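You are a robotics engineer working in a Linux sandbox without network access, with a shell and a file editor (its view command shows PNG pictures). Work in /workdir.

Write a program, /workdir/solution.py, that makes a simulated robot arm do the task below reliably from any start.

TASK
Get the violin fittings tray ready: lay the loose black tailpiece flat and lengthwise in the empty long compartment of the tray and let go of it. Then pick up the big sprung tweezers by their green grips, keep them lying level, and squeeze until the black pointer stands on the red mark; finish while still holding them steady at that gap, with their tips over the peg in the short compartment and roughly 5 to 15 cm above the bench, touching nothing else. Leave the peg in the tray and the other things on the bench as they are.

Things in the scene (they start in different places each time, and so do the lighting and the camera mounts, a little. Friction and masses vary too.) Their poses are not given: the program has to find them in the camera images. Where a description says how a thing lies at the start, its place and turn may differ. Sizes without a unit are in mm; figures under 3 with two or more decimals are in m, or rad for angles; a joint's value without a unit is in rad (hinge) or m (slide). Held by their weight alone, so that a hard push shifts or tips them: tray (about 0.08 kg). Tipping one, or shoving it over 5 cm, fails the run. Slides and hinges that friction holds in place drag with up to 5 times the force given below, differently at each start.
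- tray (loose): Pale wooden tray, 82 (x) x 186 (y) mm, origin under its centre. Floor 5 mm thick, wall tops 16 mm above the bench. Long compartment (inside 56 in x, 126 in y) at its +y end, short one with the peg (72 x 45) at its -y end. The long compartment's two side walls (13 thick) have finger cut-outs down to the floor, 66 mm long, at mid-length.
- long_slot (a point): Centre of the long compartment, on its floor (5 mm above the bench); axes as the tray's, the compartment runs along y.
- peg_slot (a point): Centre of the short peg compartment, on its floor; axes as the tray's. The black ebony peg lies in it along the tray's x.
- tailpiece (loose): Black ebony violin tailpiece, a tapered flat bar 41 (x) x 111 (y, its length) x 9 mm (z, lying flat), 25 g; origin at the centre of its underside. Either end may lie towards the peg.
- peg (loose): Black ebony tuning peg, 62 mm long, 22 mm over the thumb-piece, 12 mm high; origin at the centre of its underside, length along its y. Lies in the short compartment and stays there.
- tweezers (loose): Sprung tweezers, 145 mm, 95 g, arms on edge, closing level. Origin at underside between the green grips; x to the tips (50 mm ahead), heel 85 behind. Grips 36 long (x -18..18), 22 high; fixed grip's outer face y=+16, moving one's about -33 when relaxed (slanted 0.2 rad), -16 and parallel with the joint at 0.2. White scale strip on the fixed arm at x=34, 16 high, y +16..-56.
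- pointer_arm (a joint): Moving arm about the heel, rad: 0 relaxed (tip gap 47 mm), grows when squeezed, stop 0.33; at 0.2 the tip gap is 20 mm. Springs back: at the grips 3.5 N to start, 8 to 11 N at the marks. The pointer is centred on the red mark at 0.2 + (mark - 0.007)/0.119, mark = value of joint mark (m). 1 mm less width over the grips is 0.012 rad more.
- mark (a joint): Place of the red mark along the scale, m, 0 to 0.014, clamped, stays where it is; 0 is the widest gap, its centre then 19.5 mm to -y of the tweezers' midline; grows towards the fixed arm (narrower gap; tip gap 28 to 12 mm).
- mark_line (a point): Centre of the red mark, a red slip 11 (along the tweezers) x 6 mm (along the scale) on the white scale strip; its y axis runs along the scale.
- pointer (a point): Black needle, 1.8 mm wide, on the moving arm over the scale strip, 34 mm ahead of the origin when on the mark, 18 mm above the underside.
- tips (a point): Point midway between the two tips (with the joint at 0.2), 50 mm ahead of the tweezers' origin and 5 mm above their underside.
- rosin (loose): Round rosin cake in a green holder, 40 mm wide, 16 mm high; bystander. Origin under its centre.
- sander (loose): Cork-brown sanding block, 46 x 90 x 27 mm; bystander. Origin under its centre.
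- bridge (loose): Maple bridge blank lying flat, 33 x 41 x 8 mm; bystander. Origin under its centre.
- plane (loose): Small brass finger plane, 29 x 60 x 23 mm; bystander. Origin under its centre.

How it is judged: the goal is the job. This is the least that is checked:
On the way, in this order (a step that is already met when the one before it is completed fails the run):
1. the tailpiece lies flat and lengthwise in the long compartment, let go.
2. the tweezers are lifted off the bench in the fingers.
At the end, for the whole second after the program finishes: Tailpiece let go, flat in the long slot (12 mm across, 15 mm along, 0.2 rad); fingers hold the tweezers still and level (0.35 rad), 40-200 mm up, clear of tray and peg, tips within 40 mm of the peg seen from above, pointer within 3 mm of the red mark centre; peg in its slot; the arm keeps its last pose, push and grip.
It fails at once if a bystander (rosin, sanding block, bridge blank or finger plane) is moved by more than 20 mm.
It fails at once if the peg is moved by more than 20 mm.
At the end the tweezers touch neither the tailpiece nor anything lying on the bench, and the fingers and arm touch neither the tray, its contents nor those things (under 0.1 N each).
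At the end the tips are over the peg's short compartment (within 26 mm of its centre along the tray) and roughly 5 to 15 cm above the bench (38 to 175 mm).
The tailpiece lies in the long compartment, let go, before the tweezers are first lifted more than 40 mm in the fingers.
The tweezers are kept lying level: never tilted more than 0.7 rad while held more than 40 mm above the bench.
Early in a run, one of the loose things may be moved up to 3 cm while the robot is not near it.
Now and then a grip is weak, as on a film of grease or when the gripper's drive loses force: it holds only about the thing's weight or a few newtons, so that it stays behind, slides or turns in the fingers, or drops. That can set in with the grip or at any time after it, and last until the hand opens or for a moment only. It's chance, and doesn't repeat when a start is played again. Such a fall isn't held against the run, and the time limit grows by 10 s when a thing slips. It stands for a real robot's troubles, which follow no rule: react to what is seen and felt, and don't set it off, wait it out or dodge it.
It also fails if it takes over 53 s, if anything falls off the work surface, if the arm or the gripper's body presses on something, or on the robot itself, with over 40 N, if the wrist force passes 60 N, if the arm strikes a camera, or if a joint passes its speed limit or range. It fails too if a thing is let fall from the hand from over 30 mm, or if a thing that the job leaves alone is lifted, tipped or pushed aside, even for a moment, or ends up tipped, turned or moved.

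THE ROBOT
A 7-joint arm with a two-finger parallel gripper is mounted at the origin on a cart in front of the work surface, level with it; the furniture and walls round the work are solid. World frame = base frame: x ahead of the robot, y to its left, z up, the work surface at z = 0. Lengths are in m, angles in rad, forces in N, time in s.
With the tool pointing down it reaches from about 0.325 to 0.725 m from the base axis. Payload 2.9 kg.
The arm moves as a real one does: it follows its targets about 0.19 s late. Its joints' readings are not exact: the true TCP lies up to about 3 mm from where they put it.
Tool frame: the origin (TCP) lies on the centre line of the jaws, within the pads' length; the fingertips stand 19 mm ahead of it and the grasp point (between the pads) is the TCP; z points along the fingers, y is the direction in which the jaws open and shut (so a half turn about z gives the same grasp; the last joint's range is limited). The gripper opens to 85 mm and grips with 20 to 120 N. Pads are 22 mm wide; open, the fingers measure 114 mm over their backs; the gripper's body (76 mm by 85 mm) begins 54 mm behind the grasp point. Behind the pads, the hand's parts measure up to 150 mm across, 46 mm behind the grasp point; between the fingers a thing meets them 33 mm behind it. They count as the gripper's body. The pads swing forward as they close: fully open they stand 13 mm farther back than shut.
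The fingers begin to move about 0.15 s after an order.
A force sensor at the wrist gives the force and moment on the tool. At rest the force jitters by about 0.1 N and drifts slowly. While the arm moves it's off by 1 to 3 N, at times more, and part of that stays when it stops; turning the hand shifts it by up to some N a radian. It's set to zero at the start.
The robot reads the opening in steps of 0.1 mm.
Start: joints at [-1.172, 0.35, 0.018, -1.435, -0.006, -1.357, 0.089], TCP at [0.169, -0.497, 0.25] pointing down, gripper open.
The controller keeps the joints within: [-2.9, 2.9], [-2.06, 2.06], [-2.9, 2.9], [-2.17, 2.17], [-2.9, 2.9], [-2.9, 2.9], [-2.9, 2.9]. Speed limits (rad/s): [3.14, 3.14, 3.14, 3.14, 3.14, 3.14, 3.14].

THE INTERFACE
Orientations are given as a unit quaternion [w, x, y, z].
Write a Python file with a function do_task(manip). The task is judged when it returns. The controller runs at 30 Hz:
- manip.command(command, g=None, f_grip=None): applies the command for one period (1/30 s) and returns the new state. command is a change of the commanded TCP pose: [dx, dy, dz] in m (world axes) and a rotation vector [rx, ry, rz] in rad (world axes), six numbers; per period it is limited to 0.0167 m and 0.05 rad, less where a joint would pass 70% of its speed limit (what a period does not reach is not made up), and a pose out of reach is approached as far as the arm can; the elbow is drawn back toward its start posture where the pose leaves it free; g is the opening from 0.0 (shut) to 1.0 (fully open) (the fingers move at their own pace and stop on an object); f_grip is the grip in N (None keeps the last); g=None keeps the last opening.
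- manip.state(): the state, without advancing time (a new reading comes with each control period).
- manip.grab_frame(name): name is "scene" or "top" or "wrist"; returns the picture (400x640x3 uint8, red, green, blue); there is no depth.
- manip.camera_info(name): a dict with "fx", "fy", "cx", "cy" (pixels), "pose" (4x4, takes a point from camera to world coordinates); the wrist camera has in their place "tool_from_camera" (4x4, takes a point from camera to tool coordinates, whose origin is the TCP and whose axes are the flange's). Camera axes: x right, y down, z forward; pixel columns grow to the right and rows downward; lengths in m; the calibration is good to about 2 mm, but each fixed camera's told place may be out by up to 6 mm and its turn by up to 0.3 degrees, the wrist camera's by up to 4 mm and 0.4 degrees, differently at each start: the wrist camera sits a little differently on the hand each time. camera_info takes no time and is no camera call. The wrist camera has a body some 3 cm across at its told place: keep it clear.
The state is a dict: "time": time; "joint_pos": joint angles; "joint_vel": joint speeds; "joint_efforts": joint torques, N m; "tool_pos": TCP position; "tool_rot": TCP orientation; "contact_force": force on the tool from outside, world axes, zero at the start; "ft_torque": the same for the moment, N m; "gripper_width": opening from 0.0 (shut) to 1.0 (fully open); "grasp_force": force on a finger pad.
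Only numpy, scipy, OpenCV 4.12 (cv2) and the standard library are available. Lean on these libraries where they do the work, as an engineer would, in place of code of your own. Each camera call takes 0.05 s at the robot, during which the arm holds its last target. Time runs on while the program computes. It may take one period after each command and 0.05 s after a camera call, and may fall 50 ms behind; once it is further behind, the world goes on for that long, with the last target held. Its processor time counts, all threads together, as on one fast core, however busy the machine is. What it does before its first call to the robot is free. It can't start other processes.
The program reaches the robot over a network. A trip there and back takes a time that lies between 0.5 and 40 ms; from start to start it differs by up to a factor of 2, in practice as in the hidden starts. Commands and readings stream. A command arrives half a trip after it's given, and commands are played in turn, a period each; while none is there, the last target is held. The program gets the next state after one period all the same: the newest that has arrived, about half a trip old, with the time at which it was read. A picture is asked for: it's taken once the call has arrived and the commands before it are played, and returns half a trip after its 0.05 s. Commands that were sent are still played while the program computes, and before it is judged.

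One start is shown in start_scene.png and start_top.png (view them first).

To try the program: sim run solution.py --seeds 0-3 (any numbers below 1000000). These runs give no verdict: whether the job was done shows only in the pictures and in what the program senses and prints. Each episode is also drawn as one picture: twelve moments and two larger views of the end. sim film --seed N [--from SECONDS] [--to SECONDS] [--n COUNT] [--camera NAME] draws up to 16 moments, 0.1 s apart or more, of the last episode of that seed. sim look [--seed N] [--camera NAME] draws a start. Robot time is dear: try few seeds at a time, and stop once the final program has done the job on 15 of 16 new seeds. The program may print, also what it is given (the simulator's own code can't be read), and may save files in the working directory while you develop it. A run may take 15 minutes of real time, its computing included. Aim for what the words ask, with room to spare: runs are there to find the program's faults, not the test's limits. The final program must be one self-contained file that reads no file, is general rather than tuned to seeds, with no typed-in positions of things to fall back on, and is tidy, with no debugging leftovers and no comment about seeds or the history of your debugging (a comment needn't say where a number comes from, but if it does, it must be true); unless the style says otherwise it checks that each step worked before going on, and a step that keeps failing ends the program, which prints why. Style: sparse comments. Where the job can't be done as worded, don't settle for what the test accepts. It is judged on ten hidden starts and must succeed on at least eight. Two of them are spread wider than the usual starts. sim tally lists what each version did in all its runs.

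View /workdir/start_scene.png

View /workdir/start_top.png

```bash
cd /workdir; ls -la; sim --help; sim run --help; sim look --help; sim film --help; nproc
```

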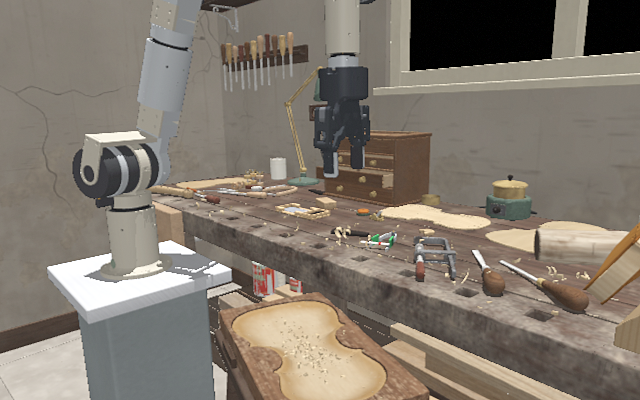

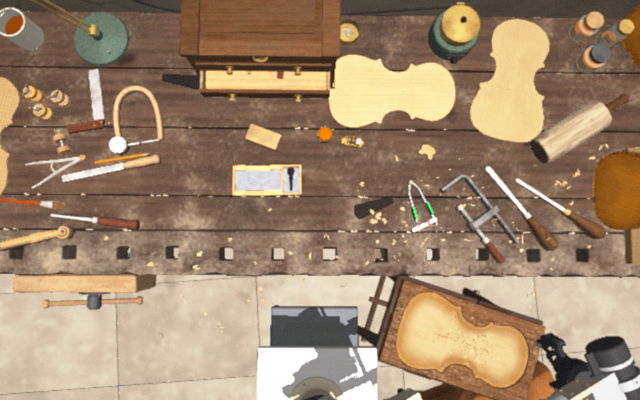

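```text
total 796
drwxr-xr-x  3 agent agent   4096 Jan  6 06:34 .
drwxr-xr-x 23 root  root    4096 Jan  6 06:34 ..
drwxr-xr-x  2 agent agent   4096 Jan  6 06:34 pics
-rw-r--r--  1 agent agent 363749 Jan  1  1970 start_scene.png
-rw-r--r--  1 agent agent 436270 Jan  1  1970 start_top.png
usage: sim [-h] {run,look,film,tally} ...

positional arguments:
  {run,look,film,tally}

options:
  -h, --help            show this help message and exit
usage: sim run [-h] [--seeds SEEDS] [--film] program

positional arguments:
  program

options:
  -h, --help     show this help message and exit
  --seeds SEEDS
  --film
usage: sim look [-h] [--seed SEED] [--camera CAMERA]

options:
  -h, --help       show this help message and exit
  --seed SEED
  --camera CAMERA
usage: sim film [-h] [--seed SEED] [--from START] [--to STOP] [--n N]
                [--camera CAMERA]

options:
  -h, --help       show this help message and exit
  --seed SEED
  --from START
  --to STOP
  --n N
  --camera CAMERA
4
```

```bash
cd /workdir; mkdir -p d; cat > probe.py <<'E'
import numpy as np, cv2, pickle, time
def do_task(m):
    s=m.state(); print(s)
    tag=str(int(time.time()*10)%1000000)
    D={'s':s}
    for n in ('top','scene','wrist'):
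        D[n]=m.grab_frame(n); D[n+'_i']=m.camera_info(n); print(n,D[n+'_i'])
    pickle.dump(D,open('d/p_%s.pkl'%tag,'wb'))
E
sim run probe.py --seeds 0; ls d pics; for s in 1 2 3 4 5 6; do sim look --seed $s --camera top; done
```

```text
seed 0: ran (1.47 s)
  peaks (forces smoothed over 0.04 s; joint_speed as a share of its limit): {'wrist_N': 0.03, 'joint_speed': 0.0}
  printed:
    {'time': 0.0, 'joint_pos': array([-1.17537183e+00,  3.49790336e-01,  2.23331802e-02, -1.43475496e+00,
           -1.13195204e-03, -1.35661013e+00,  9.05186135e-02]), 'joint_vel': array([-0.00416308, -0.00232976, -0.00350012,  0.0007076 ,  0.00114606,
            0.00584198,  0.00059997]), 'joint_efforts': array([-4.61184522e-03, -3.52744941e+01, -1.15309158e+00,  1.72716773e+01,
           -1.12158164e+00, -3.29043887e-02,  4.57576665e-03]), 'tool_pos': array([ 0.17089186, -0.49666595,  0.24975986]), 'tool_rot': array([-0.00268964,  0.8125222 , -0.582921  ,  0.00188373]), 'contact_force': array([0., 0., 0.]), 'ft_torque': array([-0.00275011, -0.00177888, -0.00413661]), 'grasp_force': 0.0, 'gripper_width': 0.9997072599531617}
    top {'fx': 494.96043983994207, 'fy': 494.96043983994207, 'cx': 316.5674509962578, 'cy': 196.55574300584175, 'pose': array([[ 0.00266754, -0.9951507 ,  0.09832579,  0.44402969],
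           [-0.99999489, -0.00282759, -0.00148838,  0.02443766],
           [ 0.00175919, -0.09832132, -0.99515317,  1.35391172],
           [ 0.        ,  0.        ,  0.        ,  1.        ]])}
    scene {'fx': 452.86512880306066, 'fy': 452.86512880306066, 'cx': 322.8800907025413, 'cy': 204.7799069059894, 'pose': array([[ 0.75729166, -0.16865604,  0.63092351, -0.31722713],
           [-0.65231448, -0.14867575,  0.74322362, -1.03118422],
           [-0.03154612, -0.97439759, -0.22260768,  0.35261385],
           [ 0.        ,  0.        ,  0.        ,  1.        ]])}
    wrist {'fx': 308.0998755861733, 'fy': 308.0998755861733, 'cx': 324.77961075388555, 'cy': 193.5542010958249, 'tool_from_camera': array([[-8.31988100e-04, -9.65500522e-01, -2.60399788e-01,
             6.53966956e-02],
           [ 9.99999607e-01, -8.83156643e-04,  7.94947910e-05,
             7.33989028e-03],
           [-3.06726065e-04, -2.60399619e-01,  9.65500877e-01,
            -1.23971945e-01],
           [ 0.00000000e+00,  0.00000000e+00,  0.00000000e+00,
             1.00000000e+00]])}
1 run
d:
p_173035.pkl

pics:
picture: /workdir/pics/look_1.png
picture: /workdir/pics/look_2.png
picture: /workdir/pics/look_3.png
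picture: /workdir/pics/look_4.png
picture: /workdir/pics/look_5.png
picture: /workdir/pics/look_6.png
```

```bash
cd /workdir; python3 -c "
import cv2,numpy as np,pickle
I=[cv2.imread('pics/look_%d.png'%i) for i in range(1,7)];print(I[0].shape)
cv2.imwrite('d/m.png',np.vstack([np.hstack(I[i:i+2]) for i in (0,2,4)]))
D=pickle.load(open('d/p_173035.pkl','rb'))
cv2.imwrite('d/a.png',np.hstack([D['top'],D['wrist']])[:,:,::-1])
"
```

View /workdir/d/m.png

View /workdir/d/a.png

```text
(400, 640, 3)
```

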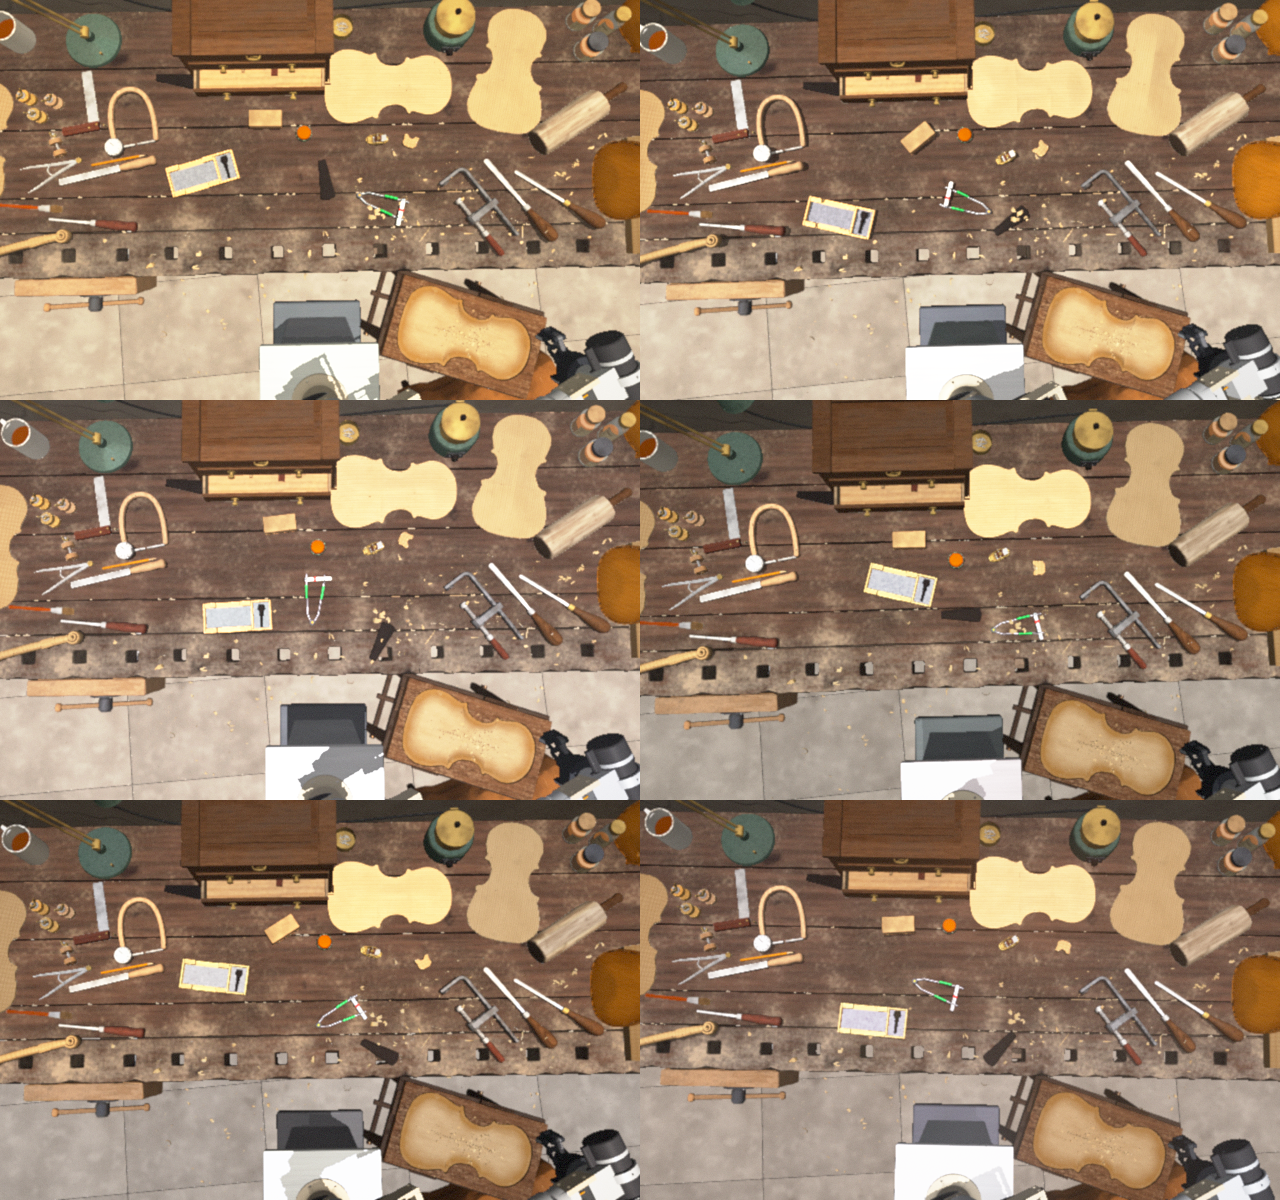

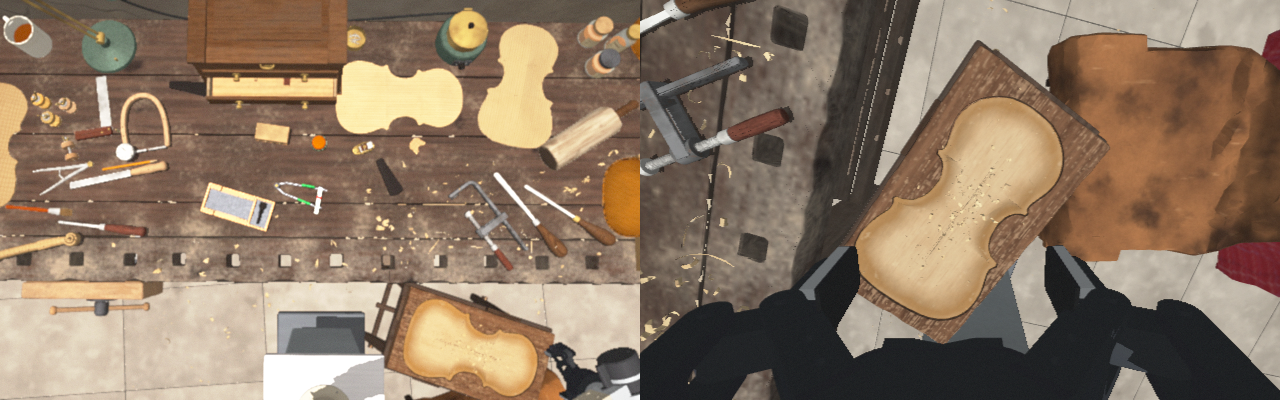

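```bash
cd /workdir; for s in $(seq 7 40); do sim look --seed $s --camera top >/dev/null; done; python3 -c "
import cv2,numpy as np,pickle
I=[cv2.resize(cv2.imread('pics/look_%d.png'%i)[100:290,140:480],None,fx=1.4,fy=1.4,interpolation=cv2.INTER_CUBIC) for i in range(1,41)]
for k in (0,1): cv2.imwrite('d/m%d.png'%k,np.vstack([np.hstack(I[i:i+4]) for i in range(20*k,20*k+20,4)]))
"
```

View /workdir/d/m0.png

View /workdir/d/m1.png

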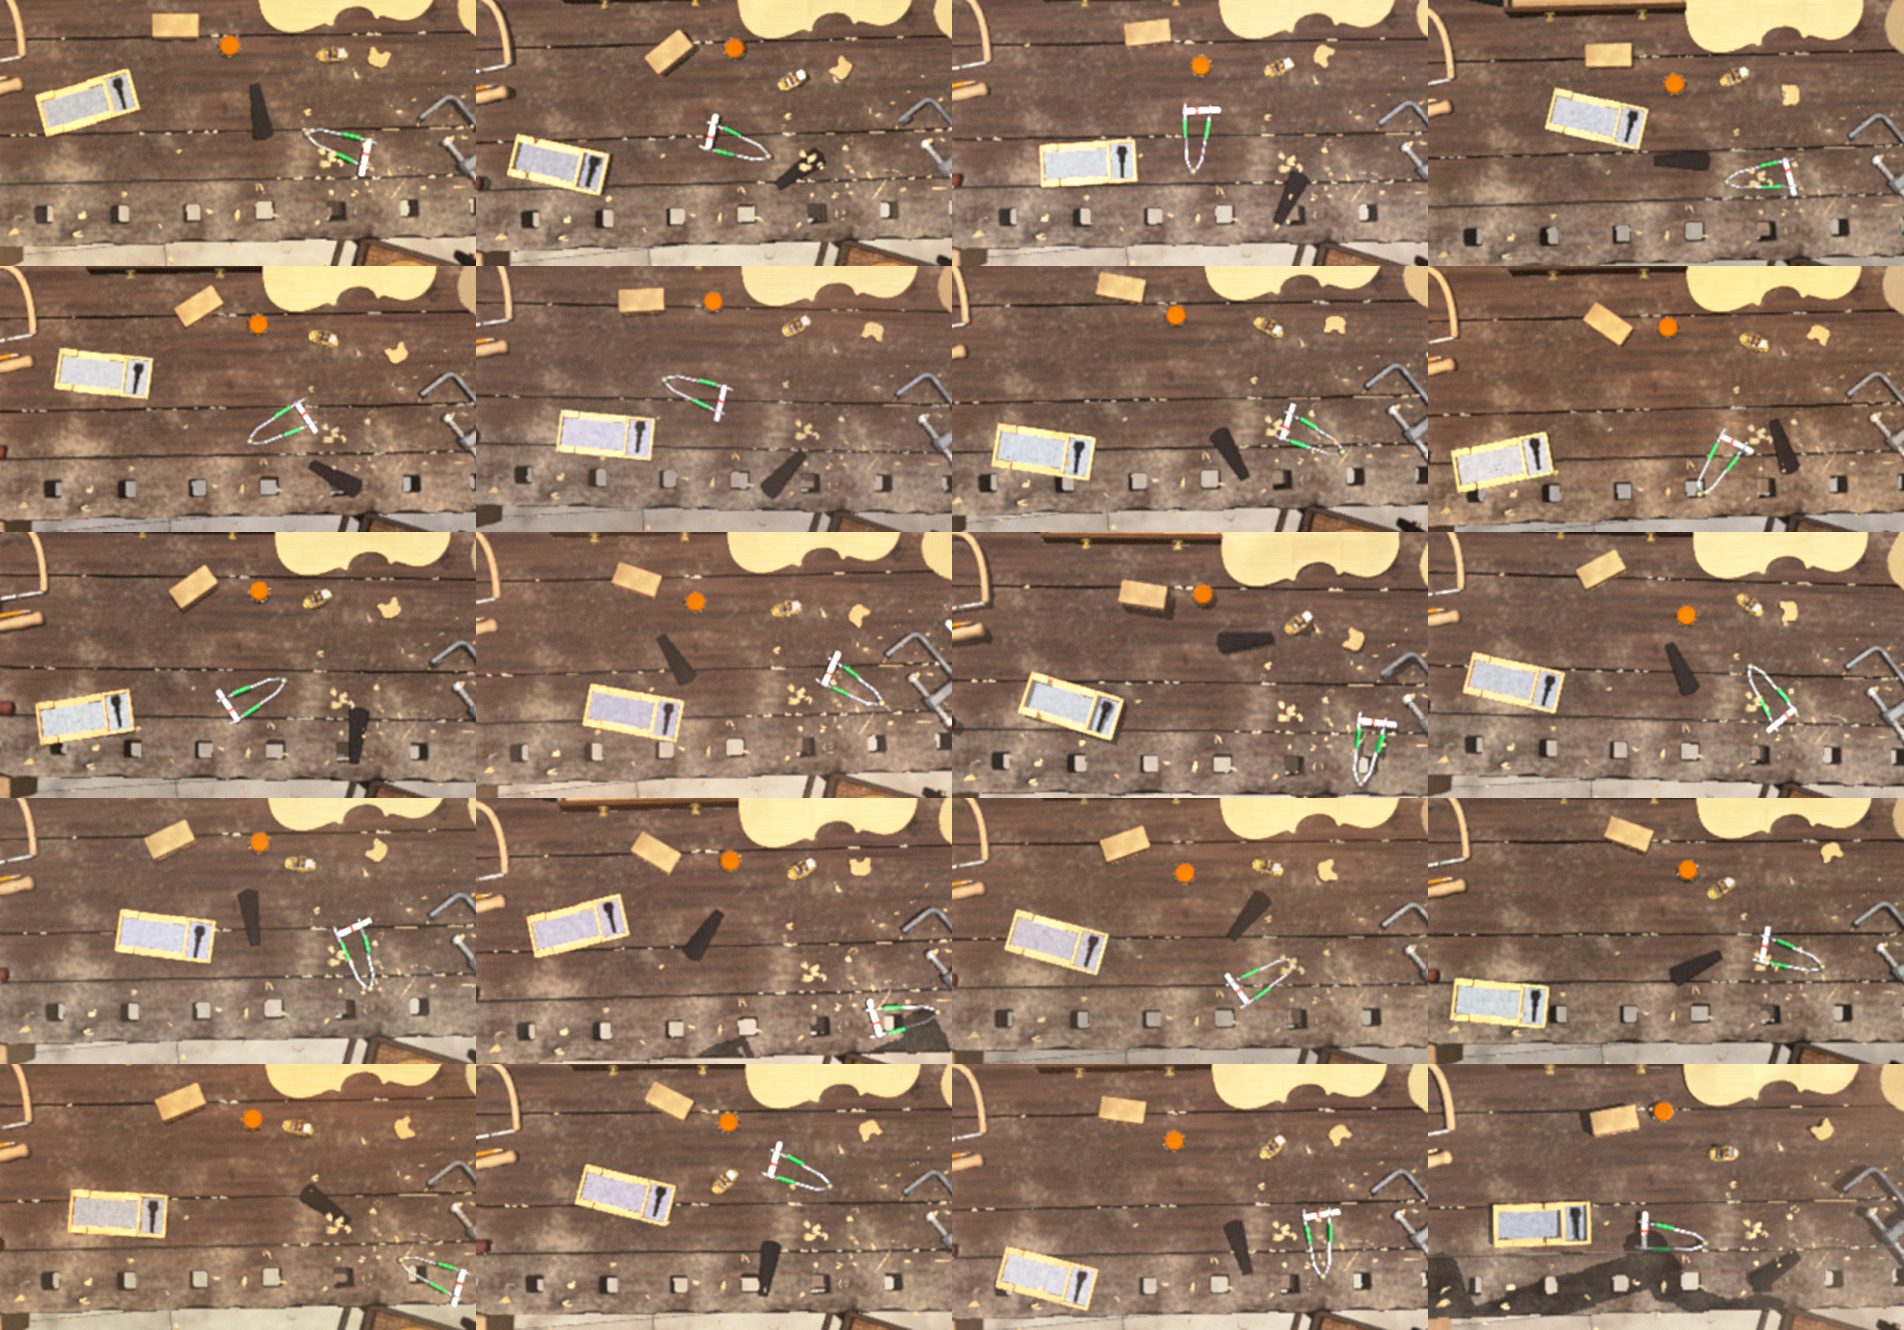

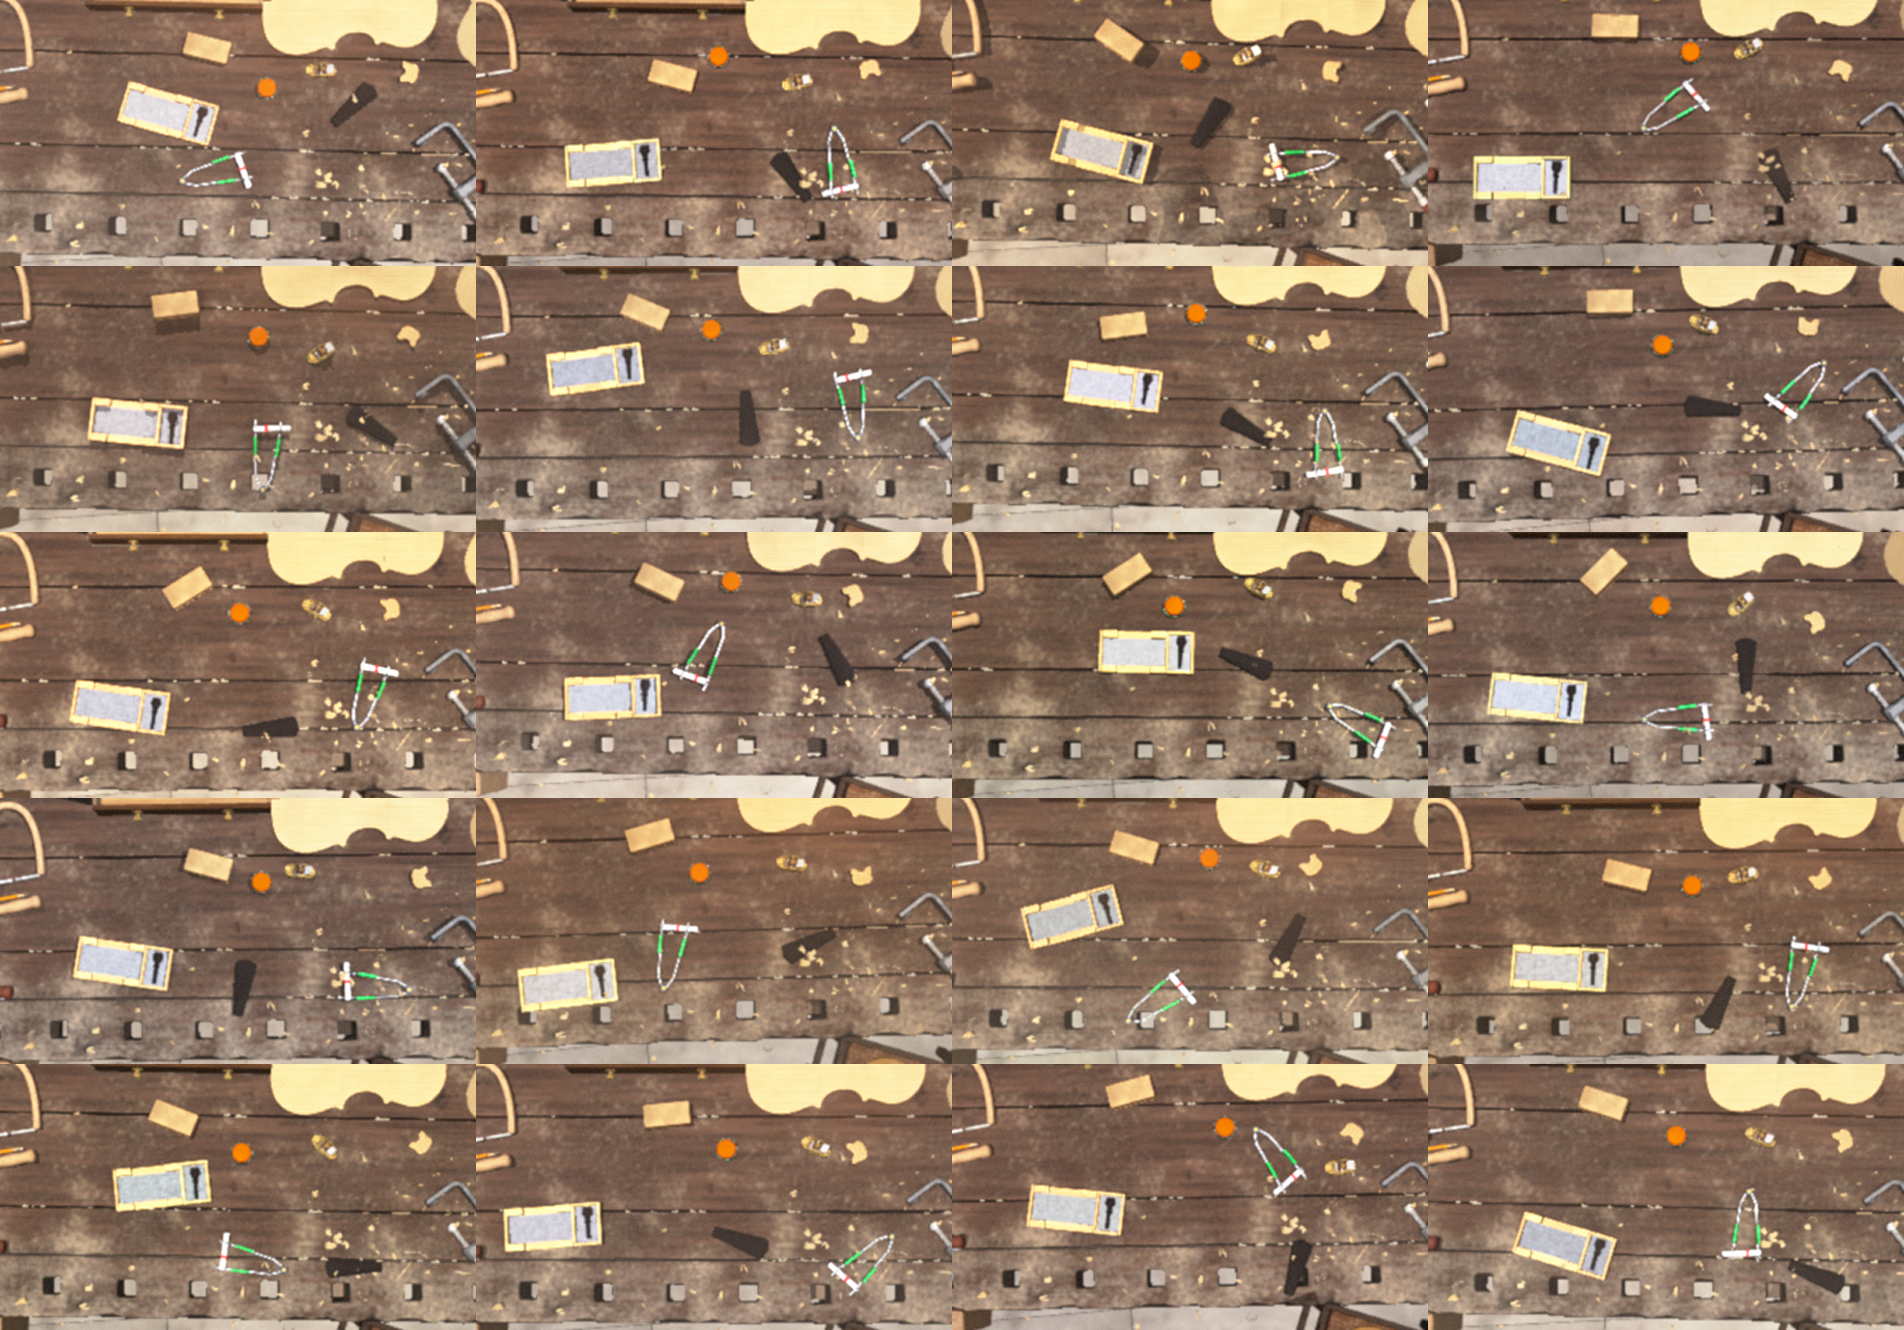

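```bash
cd /workdir; cat > probe2.py <<'E'
import numpy as np, cv2, pickle, time
from scipy.spatial.transform import Rotation as Rot
def rot(s): w,x,y,z=s['tool_rot']; return Rot.from_quat([x,y,z,w])
def down(yaw): return Rot.from_euler('z',yaw)*Rot.from_euler('x',np.pi)
def do_task(m):
    s=m.state(); D={'shots':[],'log':[]}
    D['top']=m.grab_frame('top'); D['top_i']=m.camera_info('top'); D['wi']=m.camera_info('wrist')
    c=dict(p=s['tool_pos'].copy(),R=rot(s),yaw=np.arctan2(*rot(s).as_matrix()[1::-1,0]))
    def step(p,R,g=None,f=None):
        s=m.command(np.r_[p-c['p'],(R*c['R'].inv()).as_rotvec()],g,f); c['p']=p;c['R']=R
        D['log'].append((p,c['yaw'],s)); return s
    def go(p,yaw,T,g=None):
        p=np.array(p,float);p0=c['p'].copy();y0=c['yaw'];n=int(T*30)
        for i in range(1,n+1):
            u=.5-.5*np.cos(np.pi*i/n);c['yaw']=y0+u*(yaw-y0); step(p0+u*(p-p0),down(c['yaw']),g)
        for i in range(15): s=step(p,down(yaw))
        print(round(s['time'],2),'err',((s['tool_pos']-p)*1e3).round(1),(rot(s)*down(yaw).inv()).as_rotvec().round(3),s['joint_pos'].round(2),s['contact_force'].round(1),s['gripper_width'])
    def shot(): D['shots'].append((m.grab_frame('wrist'),m.state()))
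    def w(u,v,z=0.01):
        i=D['top_i'];P=i['pose'];d=P[:3,:3]@[(u-i['cx'])/i['fx'],(v-i['cy'])/i['fy'],1];return (P[:3,3]+d*(z-P[2,3])/d[2])[:2]
    tp=w(389,177);tw=w(307,197);tr=w(238,207);print(tp,tw,tr)
    go([*tp,.12],0.45,2);shot()
    go([*tp,.06],0.45,.6);shot()
    go([*tr,.12],-1.4,2.2);shot()
    go([*tr,.06],-1.4,.6);shot()
    go([*tw,.10],-1.65,1.2);shot()
    go([*tw,.05],-1.65,.6);shot()
    go([*tw,.10],-1.65,.6)
    go([*tw,.10],-2.7,1.3);shot()
    go([*tw,.10],-3.3,1.3);shot()
    go([*tw,.10],-1.65,2.)
    q=tw+[-.07,-.03]
    go([*q,.04],-1.65,1.,g=.4)
    for i in range(120):
        s=step(c['p']-[0,0,.0005],c['R'])
        print(round(s['time'],2),(c['p'][2]*1e3).round(1),(s['tool_pos'][2]*1e3).round(1),s['contact_force'].round(1)) if c['p'][2]<.022 else 0
        if s['contact_force'][2]>6:break
    for i in range(10):
        s=step(c['p'],c['R']);print(round(s['time'],2),(c['p'][2]*1e3).round(1),(s['tool_pos'][2]*1e3).round(1),s['contact_force'].round(1))
    go([*q,.05],-1.65,.5)
    pickle.dump(D,open('d/q0.pkl','wb'))
E
sim run probe2.py --seeds 0; python3 -c "
import cv2,numpy as np,pickle
D=pickle.load(open('d/q0.pkl','rb'))
I=[s[0] for s in D['shots']]
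cv2.imwrite('d/a.png',np.vstack([np.hstack(I[i:i+2]) for i in (0,2,4,6)])[:,:,::-1])
"
```

View /workdir/d/a.png

```text
seed 0: ran (23.69 s)
  peaks (forces smoothed over 0.04 s; joint_speed as a share of its limit): {'wrist_N': 22.65, 'joint_speed': 0.55}
  printed:
    [ 0.63121819 -0.17588024] [0.57552243 0.04852512] [0.54763947 0.23620963]
    2.56 err [-2.4 -2.   0.9] [-0.008 -0.003  0.001] [-0.42  0.69  0.37 -1.26 -0.25 -1.23 -0.5 ] [-2.3 -1.7 -0.1] 0.9997072599531617
    3.73 err [-3.2  0.1 -0.3] [-0.005 -0.     0.002] [-0.35  0.76  0.25 -1.29 -0.2  -1.11 -0.53] [-2.7 -1.7 -0.2] 0.9997072599531617
    6.48 err [-2.2  1.7 -0.7] [-0.     0.007  0.002] [ 0.54  0.64 -0.1  -1.36  0.07 -1.15  1.84] [ 0.1  0.1 -0. ] 0.9997072599531617
    7.64 err [-1.9 -0.4  0.5] [-0.001  0.007  0.002] [ 0.51  0.69 -0.05 -1.43  0.04 -1.03  1.85] [ 0.5  0.1 -0.1] 0.9997072599531617
    9.4 err [-1.9  0.4  0.6] [0.002 0.007 0.002] [ 0.21  0.61 -0.07 -1.46  0.05 -1.08  1.77] [ 0.6 -0.2  0.1] 0.9997072599531617
    10.56 err [-1.8 -0.4  0.6] [0.    0.006 0.002] [ 0.18  0.66 -0.04 -1.51  0.03 -0.98  1.79] [ 0.6 -0.1  0.1] 0.9997072599531617
    11.72 err [-2.  -0.4  0.2] [0.    0.007 0.002] [ 0.17  0.6  -0.01 -1.47  0.01 -1.08  1.8 ] [ 0.7 -0.2  0. ] 0.9997072599531617
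    13.53 err [-1.7 -0.5  1.2] [0.006 0.002 0.003] [ 0.28  0.64 -0.19 -1.43  0.13 -1.09  2.76] [ 1.2 -1.8  0.1] 0.9997072599531617
    15.39 err [-2.   1.6  0.5] [ 0.007 -0.001  0.005] [ 0.66  1.06 -1.1  -1.26  0.93 -1.35  2.9 ] [ 1.1 -3.2  0. ] 0.9997072599531617
    17.95 err [-1.8 -0.4  0.5] [0.001 0.007 0.003] [ 0.39  0.7  -0.38 -1.38  0.27 -1.12  1.62] [ 0.5  0.1 -0.1] 0.9997072599531617
    19.45 err [-1.8 -0.4  0.6] [0.001 0.006 0.002] [ 0.3   0.6  -0.25 -1.7   0.18 -0.87  1.63] [ 0.5 -0.   0. ] 0.39959016393442626
    20.65 22.0 26.4 [ 0.6 -0.5  1. ]
    20.68 21.5 25.7 [ 0.7 -0.5  0.8]
    20.72 21.0 25.0 [ 0.4 -0.4  0.7]
    20.75 20.5 24.4 [ 0.2 -0.4  0.9]
    20.78 20.0 23.7 [ 0.1 -0.5  1. ]
    20.82 19.5 23.1 [ 0.3 -0.4  0.9]
    20.85 19.0 22.6 [ 0.4 -0.5  1.1]
    20.88 18.5 22.0 [ 0.4 -0.5  0.8]
    20.92 18.0 21.4 [ 0.  -0.4  0.6]
    20.95 17.5 20.9 [-0.  -0.4  2.1]
    20.98 17.0 20.6 [-0.1 -0.6  3.5]
    21.02 16.5 20.2 [-0.7 -0.2  5.4]
    21.05 16.0 20.0 [-1.  -0.4  7.2]
    21.08 16.0 19.7 [-1.2 -0.6  9.1]
    21.12 16.0 19.5 [-1.5 -0.2 10.8]
    21.15 16.0 19.3 [-1.5 -0.3 12.2]
    21.18 16.0 19.1 [-2.1 -0.2 13.4]
    21.22 16.0 19.0 [-2.1 -0.5 14.6]
    21.25 16.0 18.9 [-2.  -0.4 15.2]
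    21.28 16.0 18.8 [-2.4 -0.  16.2]
    21.32 16.0 18.7 [-2.7 -0.  17. ]
    21.35 16.0 18.6 [-2.8 -0.2 18.3]
    21.38 16.0 18.5 [-3.1 -0.  19.3]
    22.38 err [-2.2 -0.4  0.1] [0.    0.007 0.002] [ 0.2   0.55 -0.11 -1.73  0.08 -0.88  1.71] [ 0.7  0.  -0.1] 0.39959016393442626
seed 0 drawn, picture: /workdir/pics/film_2_0.png
1 run
```

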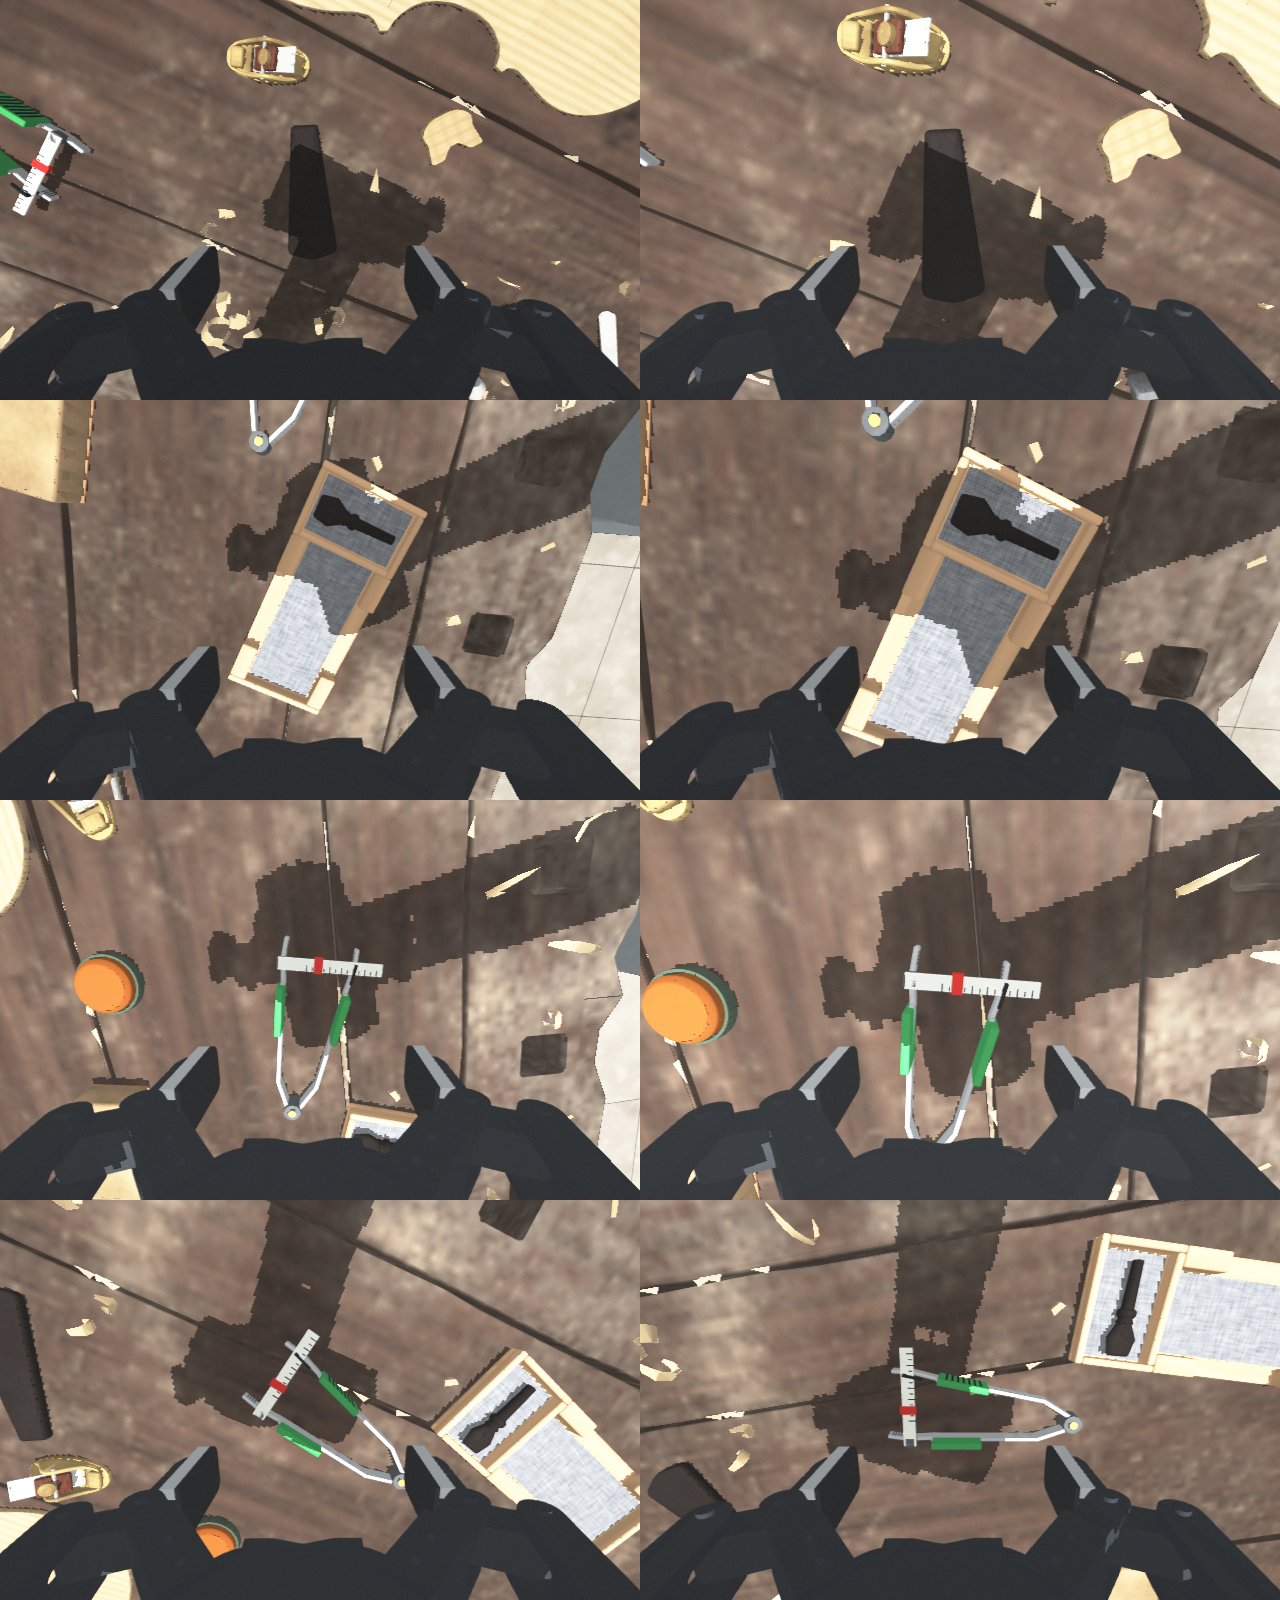

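```bash
cd /workdir; cat > rv.py <<'E'
import cv2,numpy as np,pickle
from scipy.spatial.transform import Rotation as Rot
D=pickle.load(open('d/q0.pkl','rb'))
def cam(s):
    w,x,y,z=s['tool_rot'];T=np.eye(4);T[:3,:3]=Rot.from_quat([x,y,z,w]).as_matrix();T[:3,3]=s['tool_pos'];return T@D['wi']['tool_from_camera']
def rect(img,i,P,c,yaw,z,res,n):
    K=np.array([[i['fx'],0,i['cx']],[0,i['fy'],i['cy']],[0,0,1]]);M=K@np.linalg.inv(P)[:3]
    cs,sn=np.cos(yaw),np.sin(yaw);ex=np.array([cs,sn]);ey=np.array([sn,-cs]);o=c-(ex+ey)*res*n/2
    A=np.array([[ex[0]*res,ey[0]*res,o[0]],[ex[1]*res,ey[1]*res,o[1]],[0,0,z],[0,0,1]])
    return cv2.warpPerspective(img,M@A,(n,n),flags=cv2.INTER_CUBIC|cv2.WARP_INVERSE_MAP)
O=[]
for k,c,yaw,z in [(1,(.631,-.176),.47,.006),(3,(.5476,.236),-1.92,.005),(5,(.5755,.0485),-1.68,.016),(0,(.631,-.176),.47,.006),(7,(.5476,.236),-1.92,.005),(7,(.5755,.0485),-1.68,.016)]:
    im,s=D['shots'][k];r=rect(im,D['wi'],cam(s),np.array(c),yaw,z,.0004,600)
    r=(255*(r/255.)**.7).astype(np.uint8)
    for t in range(0,600,25):
        r[t,::5]=r[::5,t]=(0,255,255) if t!=300 else (255,0,255)
    O.append(r)
cv2.imwrite('d/a.png',np.vstack([np.hstack(O[:3]),np.hstack(O[3:])])[:,:,::-1])
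im=D['shots'][1][0];print(im[140,300],im[135,305],im[220,310],im[220,360],im[220,270],im[120,360])
im=D['shots'][3][0];print(im[180,330],im[250,280],im[170,285],im[250,240],im[115,330])
im=D['shots'][5][0];print(im[184,317],im[182,295],im[188,362],im[230,268],im[260,268],im[250,345])
t=D['top'];print(t[177,389],t[177,400],t[205,230],t[190,225])
E
python3 rv.py
```

View /workdir/d/a.png

```text
[77 72 67] [76 66 64] [41 38 39] [76 66 59] [68 59 52] [128 105  92]
[120 123 128] [221 225 230] [181 147 111] [255 254 231] [40 37 34]
[218  61  58] [238 240 235] [170 173 167] [ 71 166  96] [131 253 172] [ 70 163  92]
[60 56 48] [120  94  79] [196 196 202] [255 246 182]
```

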